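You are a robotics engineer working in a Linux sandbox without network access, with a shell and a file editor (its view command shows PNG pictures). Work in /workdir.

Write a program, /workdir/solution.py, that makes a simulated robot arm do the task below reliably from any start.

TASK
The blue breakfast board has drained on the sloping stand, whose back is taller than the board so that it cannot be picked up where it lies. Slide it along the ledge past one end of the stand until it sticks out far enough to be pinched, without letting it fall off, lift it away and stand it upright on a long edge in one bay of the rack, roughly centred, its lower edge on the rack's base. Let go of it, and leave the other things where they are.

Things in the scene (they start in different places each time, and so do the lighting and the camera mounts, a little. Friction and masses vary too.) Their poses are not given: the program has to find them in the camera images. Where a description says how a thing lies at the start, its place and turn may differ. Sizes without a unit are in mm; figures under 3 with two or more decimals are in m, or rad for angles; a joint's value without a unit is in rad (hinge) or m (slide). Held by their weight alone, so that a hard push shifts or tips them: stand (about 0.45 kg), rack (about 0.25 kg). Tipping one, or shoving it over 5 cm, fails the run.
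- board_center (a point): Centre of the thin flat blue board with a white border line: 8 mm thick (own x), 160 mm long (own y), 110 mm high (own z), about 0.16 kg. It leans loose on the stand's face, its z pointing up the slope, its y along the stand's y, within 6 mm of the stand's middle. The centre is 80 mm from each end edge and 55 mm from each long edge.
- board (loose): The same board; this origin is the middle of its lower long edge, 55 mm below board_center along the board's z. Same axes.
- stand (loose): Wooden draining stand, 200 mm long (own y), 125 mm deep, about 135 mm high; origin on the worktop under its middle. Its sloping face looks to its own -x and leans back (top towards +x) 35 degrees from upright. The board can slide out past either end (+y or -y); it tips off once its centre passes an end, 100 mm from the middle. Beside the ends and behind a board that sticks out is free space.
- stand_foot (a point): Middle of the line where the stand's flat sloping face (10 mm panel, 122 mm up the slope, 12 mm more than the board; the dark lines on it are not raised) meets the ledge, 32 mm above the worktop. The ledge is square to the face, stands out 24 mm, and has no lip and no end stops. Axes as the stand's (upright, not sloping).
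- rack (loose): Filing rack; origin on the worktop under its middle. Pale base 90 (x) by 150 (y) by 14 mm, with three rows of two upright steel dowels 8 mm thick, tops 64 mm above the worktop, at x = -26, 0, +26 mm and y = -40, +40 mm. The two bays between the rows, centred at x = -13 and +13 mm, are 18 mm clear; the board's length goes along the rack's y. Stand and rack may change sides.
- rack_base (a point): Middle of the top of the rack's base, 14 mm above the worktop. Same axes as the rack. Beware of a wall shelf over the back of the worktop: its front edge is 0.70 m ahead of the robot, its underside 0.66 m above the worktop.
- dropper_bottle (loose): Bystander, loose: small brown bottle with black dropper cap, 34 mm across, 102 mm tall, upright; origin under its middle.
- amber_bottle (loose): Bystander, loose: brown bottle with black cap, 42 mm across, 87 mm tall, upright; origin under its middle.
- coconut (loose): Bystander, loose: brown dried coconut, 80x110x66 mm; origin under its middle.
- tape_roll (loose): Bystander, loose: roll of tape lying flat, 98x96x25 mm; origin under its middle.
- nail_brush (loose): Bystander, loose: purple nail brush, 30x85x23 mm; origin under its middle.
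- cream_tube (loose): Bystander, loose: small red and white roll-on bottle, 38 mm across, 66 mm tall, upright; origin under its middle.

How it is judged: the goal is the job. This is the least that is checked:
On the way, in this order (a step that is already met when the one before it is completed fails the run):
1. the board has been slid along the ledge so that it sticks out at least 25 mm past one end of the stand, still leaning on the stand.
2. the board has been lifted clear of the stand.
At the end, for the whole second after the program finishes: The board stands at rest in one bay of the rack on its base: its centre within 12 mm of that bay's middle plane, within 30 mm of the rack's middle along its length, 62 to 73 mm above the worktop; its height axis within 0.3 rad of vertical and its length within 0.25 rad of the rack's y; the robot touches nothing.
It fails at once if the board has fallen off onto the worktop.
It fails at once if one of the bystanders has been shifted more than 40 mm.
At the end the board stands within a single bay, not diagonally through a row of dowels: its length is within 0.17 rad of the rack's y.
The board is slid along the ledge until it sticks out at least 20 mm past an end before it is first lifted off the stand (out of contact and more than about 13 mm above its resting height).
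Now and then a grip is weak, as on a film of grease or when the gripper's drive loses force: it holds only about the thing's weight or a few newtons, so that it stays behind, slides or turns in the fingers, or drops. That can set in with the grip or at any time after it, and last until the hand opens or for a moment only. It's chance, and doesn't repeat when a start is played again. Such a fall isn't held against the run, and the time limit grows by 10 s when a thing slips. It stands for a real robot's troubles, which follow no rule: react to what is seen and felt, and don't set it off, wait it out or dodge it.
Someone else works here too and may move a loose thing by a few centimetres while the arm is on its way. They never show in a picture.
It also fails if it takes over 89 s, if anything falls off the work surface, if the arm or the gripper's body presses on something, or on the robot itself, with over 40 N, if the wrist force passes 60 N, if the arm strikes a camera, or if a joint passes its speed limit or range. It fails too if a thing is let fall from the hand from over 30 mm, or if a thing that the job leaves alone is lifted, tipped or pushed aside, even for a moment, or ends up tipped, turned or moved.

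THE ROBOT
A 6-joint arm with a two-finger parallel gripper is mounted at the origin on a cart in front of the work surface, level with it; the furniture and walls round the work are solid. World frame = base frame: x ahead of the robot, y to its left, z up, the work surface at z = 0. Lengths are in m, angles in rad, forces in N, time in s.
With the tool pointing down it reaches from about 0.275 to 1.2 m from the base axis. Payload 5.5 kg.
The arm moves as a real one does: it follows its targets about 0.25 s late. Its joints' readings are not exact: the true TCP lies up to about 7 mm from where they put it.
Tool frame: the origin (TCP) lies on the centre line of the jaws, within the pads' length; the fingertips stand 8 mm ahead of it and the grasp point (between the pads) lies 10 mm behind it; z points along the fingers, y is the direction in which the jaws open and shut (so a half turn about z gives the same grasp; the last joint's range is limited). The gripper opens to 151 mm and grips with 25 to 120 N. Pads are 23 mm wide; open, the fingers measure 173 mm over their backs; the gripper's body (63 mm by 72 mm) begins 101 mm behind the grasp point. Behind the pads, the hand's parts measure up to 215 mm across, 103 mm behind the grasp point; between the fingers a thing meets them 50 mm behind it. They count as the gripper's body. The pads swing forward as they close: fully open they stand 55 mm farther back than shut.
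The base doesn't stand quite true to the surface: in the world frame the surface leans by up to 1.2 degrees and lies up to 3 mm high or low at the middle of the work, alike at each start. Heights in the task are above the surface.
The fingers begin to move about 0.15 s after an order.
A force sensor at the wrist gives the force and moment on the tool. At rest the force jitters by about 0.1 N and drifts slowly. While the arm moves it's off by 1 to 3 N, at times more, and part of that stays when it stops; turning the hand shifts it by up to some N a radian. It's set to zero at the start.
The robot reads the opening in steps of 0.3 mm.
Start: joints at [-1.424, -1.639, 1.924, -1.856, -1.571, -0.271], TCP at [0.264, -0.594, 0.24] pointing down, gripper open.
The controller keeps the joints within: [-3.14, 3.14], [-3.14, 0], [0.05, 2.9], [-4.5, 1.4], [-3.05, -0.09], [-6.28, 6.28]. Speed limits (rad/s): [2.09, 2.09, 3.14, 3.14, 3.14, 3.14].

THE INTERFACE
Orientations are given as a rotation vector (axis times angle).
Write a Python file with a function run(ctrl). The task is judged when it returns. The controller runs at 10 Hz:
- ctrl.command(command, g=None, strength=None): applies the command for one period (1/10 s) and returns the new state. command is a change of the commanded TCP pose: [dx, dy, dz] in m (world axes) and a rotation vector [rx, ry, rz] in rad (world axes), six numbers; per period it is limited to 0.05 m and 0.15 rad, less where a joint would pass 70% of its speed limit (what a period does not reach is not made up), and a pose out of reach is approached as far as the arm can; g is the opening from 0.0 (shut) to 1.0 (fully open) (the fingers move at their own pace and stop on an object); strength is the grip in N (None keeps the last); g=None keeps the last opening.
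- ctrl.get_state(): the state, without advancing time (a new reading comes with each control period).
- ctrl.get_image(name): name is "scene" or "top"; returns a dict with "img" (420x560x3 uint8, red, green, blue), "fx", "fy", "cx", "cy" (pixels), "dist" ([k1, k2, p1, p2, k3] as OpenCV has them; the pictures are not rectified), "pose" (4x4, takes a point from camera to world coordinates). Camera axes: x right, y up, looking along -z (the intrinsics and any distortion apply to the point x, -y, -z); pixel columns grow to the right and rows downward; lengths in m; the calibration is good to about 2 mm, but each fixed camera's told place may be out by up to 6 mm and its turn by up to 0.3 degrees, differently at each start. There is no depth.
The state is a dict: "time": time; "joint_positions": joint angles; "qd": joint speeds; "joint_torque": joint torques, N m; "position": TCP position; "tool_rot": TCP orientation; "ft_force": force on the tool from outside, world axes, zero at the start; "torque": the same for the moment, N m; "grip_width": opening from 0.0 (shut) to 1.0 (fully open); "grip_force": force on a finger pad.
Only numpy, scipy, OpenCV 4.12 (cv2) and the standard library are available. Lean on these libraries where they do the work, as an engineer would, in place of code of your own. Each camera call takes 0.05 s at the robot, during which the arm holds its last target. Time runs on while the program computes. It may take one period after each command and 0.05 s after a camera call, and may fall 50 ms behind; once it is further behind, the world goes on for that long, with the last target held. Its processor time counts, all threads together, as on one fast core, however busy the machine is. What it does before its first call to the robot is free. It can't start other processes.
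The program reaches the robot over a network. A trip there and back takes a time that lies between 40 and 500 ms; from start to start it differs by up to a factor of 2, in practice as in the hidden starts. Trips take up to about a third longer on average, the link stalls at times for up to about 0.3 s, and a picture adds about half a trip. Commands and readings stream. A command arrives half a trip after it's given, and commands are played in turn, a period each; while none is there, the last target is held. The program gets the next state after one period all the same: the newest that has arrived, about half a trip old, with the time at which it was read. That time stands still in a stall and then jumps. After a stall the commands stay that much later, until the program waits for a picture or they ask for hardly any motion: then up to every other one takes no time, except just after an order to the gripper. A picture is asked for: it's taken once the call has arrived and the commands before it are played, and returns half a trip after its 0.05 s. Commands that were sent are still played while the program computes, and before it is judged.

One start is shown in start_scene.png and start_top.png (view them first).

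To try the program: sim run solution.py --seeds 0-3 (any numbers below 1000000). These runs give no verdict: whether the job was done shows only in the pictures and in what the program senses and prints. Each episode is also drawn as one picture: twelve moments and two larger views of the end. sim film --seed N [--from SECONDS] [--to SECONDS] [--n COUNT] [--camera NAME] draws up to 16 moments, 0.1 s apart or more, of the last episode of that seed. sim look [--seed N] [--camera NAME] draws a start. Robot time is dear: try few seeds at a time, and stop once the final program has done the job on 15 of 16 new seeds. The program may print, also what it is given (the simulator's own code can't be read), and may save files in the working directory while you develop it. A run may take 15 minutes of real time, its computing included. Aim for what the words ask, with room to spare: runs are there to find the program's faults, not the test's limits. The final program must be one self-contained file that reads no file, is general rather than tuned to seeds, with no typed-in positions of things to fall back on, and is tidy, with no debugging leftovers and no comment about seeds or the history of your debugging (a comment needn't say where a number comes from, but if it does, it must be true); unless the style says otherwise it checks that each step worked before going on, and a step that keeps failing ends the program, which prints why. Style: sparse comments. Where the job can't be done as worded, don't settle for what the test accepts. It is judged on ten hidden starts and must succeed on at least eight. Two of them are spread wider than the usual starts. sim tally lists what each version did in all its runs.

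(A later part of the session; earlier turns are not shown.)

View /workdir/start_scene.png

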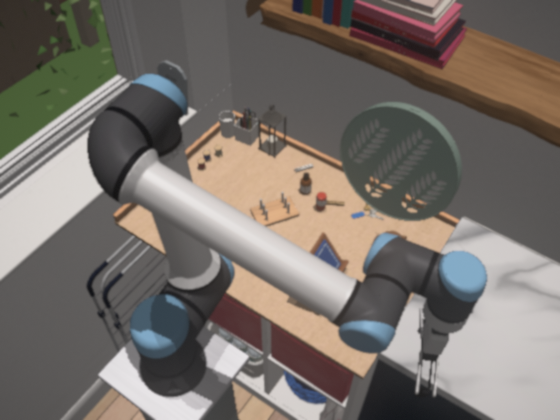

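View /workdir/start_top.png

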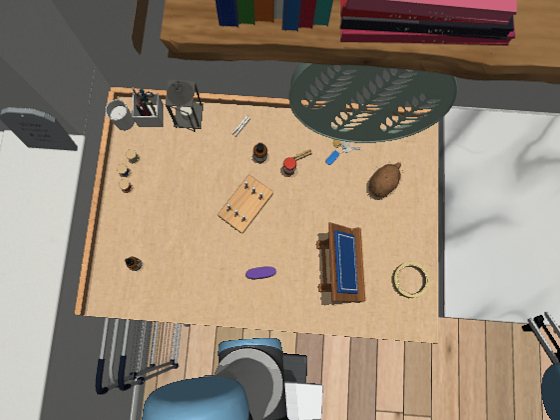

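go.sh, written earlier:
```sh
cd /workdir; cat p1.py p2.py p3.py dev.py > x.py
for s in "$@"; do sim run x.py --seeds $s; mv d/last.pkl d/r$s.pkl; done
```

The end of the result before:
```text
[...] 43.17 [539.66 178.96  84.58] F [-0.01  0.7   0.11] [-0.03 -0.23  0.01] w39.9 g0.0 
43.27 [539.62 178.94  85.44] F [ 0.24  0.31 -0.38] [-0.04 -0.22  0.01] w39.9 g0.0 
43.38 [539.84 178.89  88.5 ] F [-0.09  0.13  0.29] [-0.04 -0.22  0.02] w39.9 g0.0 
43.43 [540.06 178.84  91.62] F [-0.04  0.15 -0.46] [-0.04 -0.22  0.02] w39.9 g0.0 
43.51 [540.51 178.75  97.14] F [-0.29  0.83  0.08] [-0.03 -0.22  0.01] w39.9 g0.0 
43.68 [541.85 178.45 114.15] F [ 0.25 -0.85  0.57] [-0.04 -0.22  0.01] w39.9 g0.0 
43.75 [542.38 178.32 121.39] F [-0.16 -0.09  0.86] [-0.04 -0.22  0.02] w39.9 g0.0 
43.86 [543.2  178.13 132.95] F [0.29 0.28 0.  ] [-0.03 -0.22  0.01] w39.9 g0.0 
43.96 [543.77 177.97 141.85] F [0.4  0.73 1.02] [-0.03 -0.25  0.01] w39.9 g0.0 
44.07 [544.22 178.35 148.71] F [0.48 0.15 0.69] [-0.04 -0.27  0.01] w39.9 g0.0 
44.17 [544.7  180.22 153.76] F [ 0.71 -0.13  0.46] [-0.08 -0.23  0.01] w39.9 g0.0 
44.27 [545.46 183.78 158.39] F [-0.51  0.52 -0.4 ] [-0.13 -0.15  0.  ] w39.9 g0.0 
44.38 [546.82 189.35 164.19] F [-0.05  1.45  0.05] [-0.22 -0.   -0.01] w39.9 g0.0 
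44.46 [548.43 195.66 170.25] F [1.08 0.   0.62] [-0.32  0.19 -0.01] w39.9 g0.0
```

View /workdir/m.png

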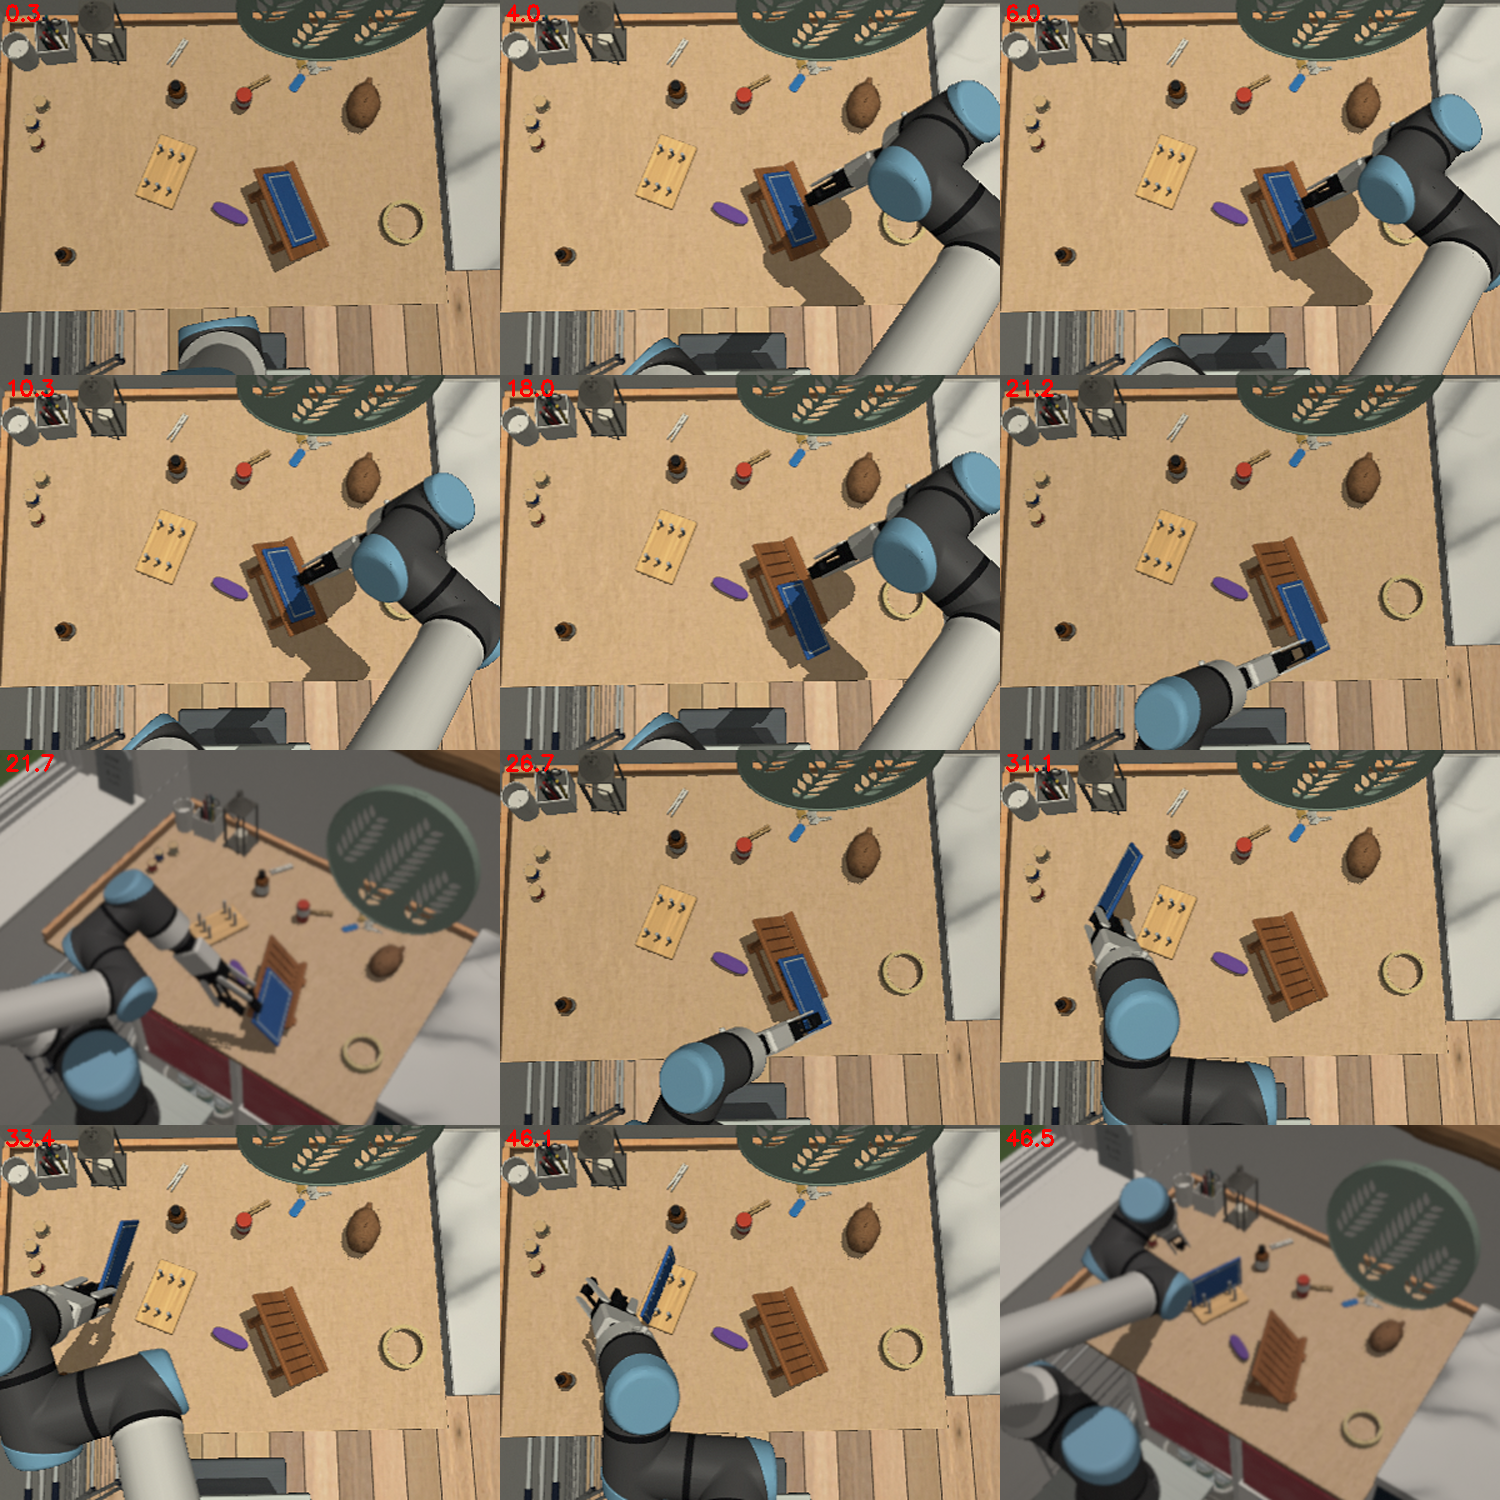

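```bash
cd /workdir; bash go.sh 2 6 11 22
```

```text
seed 2: ran (47.89 s, 0.5 s of it while the program computed)
  peaks (forces smoothed over 0.04 s; joint_speed as a share of its limit): {'wrist_N': 5.8, 'joint_speed': 0.43}; upsets: ['rack was moved 19 mm at 34.3 s']
  printed:
    0.5 ends [[ 0.1746  1.      0.5236]
     [ 0.1746 -1.      0.5236]] [ 0.4288 -0.1827  0.0351] -0.0007 [ 0.4357  0.1335 -0.0016]
    3.6 stand 0.0 -0.0007 [1.     0.0005 1.    ]
    3.8 ends [[ 0.1746  1.      0.5236]
     [ 0.1746 -1.      0.5236]] [ 0.4288 -0.1827  0.0351] -0.0007 [ 0.4358  0.1335 -0.0016]
    5.5 stand 0.0 -0.0007 [1.     0.0005 1.    ]
    10.7 stand 0.0016 -0.0006 [1.     0.0005 1.    ]
    10.7 offset [-0.004  -0.0033 -0.    ] [-0.0042] [0.0006] 0.875
    18.1 stand 0.0752 0.0744 [1.     0.0004 0.6471]
    18.1 overhang 0.0544
    18.1 lean 0.0
    21.2 pre (np.float64(0.9826086956521739), np.float64(0.0004730204997462754)) 0.05
    23.6 open [-0.3704 -0.0245  0.3654] [1.8779 0.1375 0.0079]
    24.5 gripped 0.0061 51.1709 [-0.2548  0.3025 -0.2795] [2.1526 0.097  0.0894]
    26.2 lifted 0.0061 51.0031 [-0.0567 -0.1111 -1.5955] [2.2477 0.2446 0.0256]
    27.1 place (np.float64(-0.05212579969287144), 0.013, 0.0) [np.float64(0.038051039956674367), np.float64(-0.01792510978735648)]
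    30.4 held 0.0061 50.989 [-0.5568 -0.7115 -1.5448] [-1.6233  0.7406 -0.0332]
    32.7 held 0.0061 50.9547 [-0.0792  0.0152 -1.8494] [0.1225 0.1197 0.0013]
    32.7 inspect [-0.0003 -0.0022  0.0031  0.0004  0.0021  0.0002  0.001 ] [0.004  0.0013 0.0116 0.0038 0.0015 0.0021 0.0046] 0.9935
    32.8 rack moved [-0.      0.0001 -0.    ] (np.float32(2.3779478), np.float64(0.1760878702461639), array([0.4358, 0.1336, 1.2243]))
    41.2 landed True -0.0033 [-0.5712  0.2492  2.726 ]
    42.2 down [-1.4416  0.694   7.2448]
seed 2 drawn, picture: /workdir/pics/film_22_2.png
1 run
seed 6: ran (47.11 s, 0.4 s of it while the program computed)
  peaks (forces smoothed over 0.04 s; joint_speed as a share of its limit): {'wrist_N': 8.31, 'joint_speed': 0.35}
  printed:
    0.4 ends [[ 0.1688  1.      0.733 ]
     [ 0.0009 -1.      0.5236]] [ 0.6623 -0.1128  0.0378] 0.0005 [ 0.4512  0.2295 -0.0028]
    4.0 stand 0.0001 0.0001 [1.     0.0005 0.9559]
    4.2 ends [[ 0.169   1.      0.733 ]
     [ 0.001  -1.      0.5236]] [ 0.662  -0.1129  0.0378] 0.0001 [ 0.4512  0.2296 -0.0028]
    5.9 stand 0.0001 0.0 [1.     0.0005 0.9559]
    11.5 stand 0.0014 -0.0001 [1.     0.0005 0.9559]
    11.5 offset [ 0.     -0.0001  0.    ] [0.0006] [0.001] 0.4167
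    19.1 stand 0.0753 0.0749 [1.     0.0005 0.5882]
    19.1 overhang 0.0549
    19.1 lean 0.0
    21.9 pre (np.float64(1.0), np.float64(0.0004893726968105021)) 0.1
    24.3 open [-0.3157 -0.6297  0.0012] [ 1.7066  0.8421 -0.0082]
    25.2 gripped 0.0061 50.7368 [-0.6156  0.0073  0.5868] [1.7734 0.8603 0.0005]
    26.9 lifted 0.0061 50.3946 [-0.5933 -0.4032 -1.4417] [ 1.9625  1.0356 -0.0224]
    27.8 place (np.float64(-0.029852834215378043), 0.013, 0.0) [np.float64(0.037650717324045055), np.float64(-0.06303170320533007)]
    31.0 held 0.0061 50.4046 [-0.3193  0.0653 -1.3861] [-0.8197  2.0018 -0.0373]
    33.1 held 0.0061 50.3761 [-0.5715  0.2461 -1.2051] [ 0.6783  1.2637 -0.0222]
    33.1 inspect [ 0.0006 -0.0028 -0.0045  0.0013  0.0035  0.0002  0.0055] [0.0038 0.0018 0.0134 0.0037 0.0019 0.0021 0.004 ] 0.9396
    33.2 rack moved [-0.     -0.0001  0.    ] (np.float32(2.3692389), np.float64(0.12013181554598873), array([0.4512, 0.2295, 1.1122]))
    40.9 landed True -0.002 [-0.3373  0.7278  2.2614]
    41.9 down [-1.9216  1.5644  9.1432]
seed 6 drawn, picture: /workdir/pics/film_23_6.png
1 run
seed 11: ran (22.42 s, 0.28 s of it while the program computed)
  peaks (forces smoothed over 0.04 s; joint_speed as a share of its limit): {'wrist_N': 1.31, 'joint_speed': 0.37}
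  printed:
    0.4 ends [[ 0.1646  1.      0.384 ]
     [ 0.0854 -1.      0.384 ]] [0.4714 0.221  0.0297] -0.0018 [ 0.4368 -0.2422  0.0042]
    4.7 stand 0.0 -0.0018 [1.     0.0005 1.    ]
    4.9 ends [[ 0.1646  1.      0.384 ]
     [ 0.0855 -1.      0.384 ]] [0.4715 0.2209 0.0297] -0.0018 [ 0.4368 -0.2422  0.0042]
    7.0 stand 0.0 -0.0018 [1.     0.0004 1.    ]
    13.1 stand 0.0024 -0.0018 [0.9909 0.0004 1.    ]
    13.1 offset [-0.0001  0.0013 -0.    ] [0.0024] [0.0009] 0.5
    21.0 FAIL cannot see the board on the stand
seed 11 drawn, picture: /workdir/pics/film_24_11.png
1 run
seed 22: ran (46.46 s, 0.56 s of it while the program computed)
  peaks (forces smoothed over 0.04 s; joint_speed as a share of its limit): {'wrist_N': 6.93, 'joint_speed': 0.44}
  printed:
    0.5 ends [[ 0.174   1.      0.5236]
     [ 0.1743 -1.      0.5236]] [ 0.5863 -0.333   0.04  ] -0.0034 [0.599  0.0534 0.0023]
    3.8 stand 0.0001 -0.0035 [1.     0.0005 1.    ]
    4.0 ends [[ 0.174   1.      0.5236]
     [ 0.1743 -1.      0.5236]] [ 0.5862 -0.333   0.0399] -0.0035 [0.599  0.0534 0.0023]
    5.6 stand 0.0 -0.0035 [1.     0.0005 1.    ]
    10.9 stand 0.0022 -0.0034 [1.     0.0005 0.9853]
    10.9 offset [ 0.0043 -0.      0.0001] [0.0039] [0.0006] 0.8333
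    18.0 stand 0.0695 -0.072 [1.     0.0005 0.5441]
    18.0 overhang 0.052
    18.0 lean 0.0
    20.9 pre (np.float64(1.0), np.float64(0.0005942208920700428)) 0.125
    23.1 open [ 0.1726 -0.2631  0.1915] [1.728  0.7904 0.003 ]
    23.9 gripped 0.0061 51.2198 [-0.244   0.2334  0.164 ] [ 1.8594  0.8271 -0.0107]
    25.4 lifted 0.0061 51.0302 [-0.4926  0.119  -0.8404] [2.001  0.8615 0.0177]
    26.3 place (np.float64(-0.047051555683082086), 0.013, 0.0) [np.float64(0.046459050833700145), np.float64(0.04769084668630674)]
    29.0 held 0.0061 51.0338 [-0.1104 -0.5141 -0.9272] [ 0.3844 -2.0448  0.0315]
    31.2 held 0.0061 51.024 [-0.5157 -0.0002 -1.0029] [-0.823  -0.9542  0.0092]
    31.2 inspect [-0.0032 -0.0033  0.0026 -0.0015  0.0012  0.0002 -0.0003] [0.0038 0.0021 0.0148 0.003  0.0028 0.0021 0.0047] 0.7547
    31.2 rack moved [ 0.0001 -0.      0.    ] (np.float32(2.3811412), np.float64(0.12831215290739806), array([0.5992, 0.0533, 0.8356]))
    39.8 landed True -0.0048 [-0.3404 -0.0612  3.3051]
    40.8 down [ 1.1379 -1.1036  6.8685]
seed 22 drawn, picture: /workdir/pics/film_25_22.png
1 run
```

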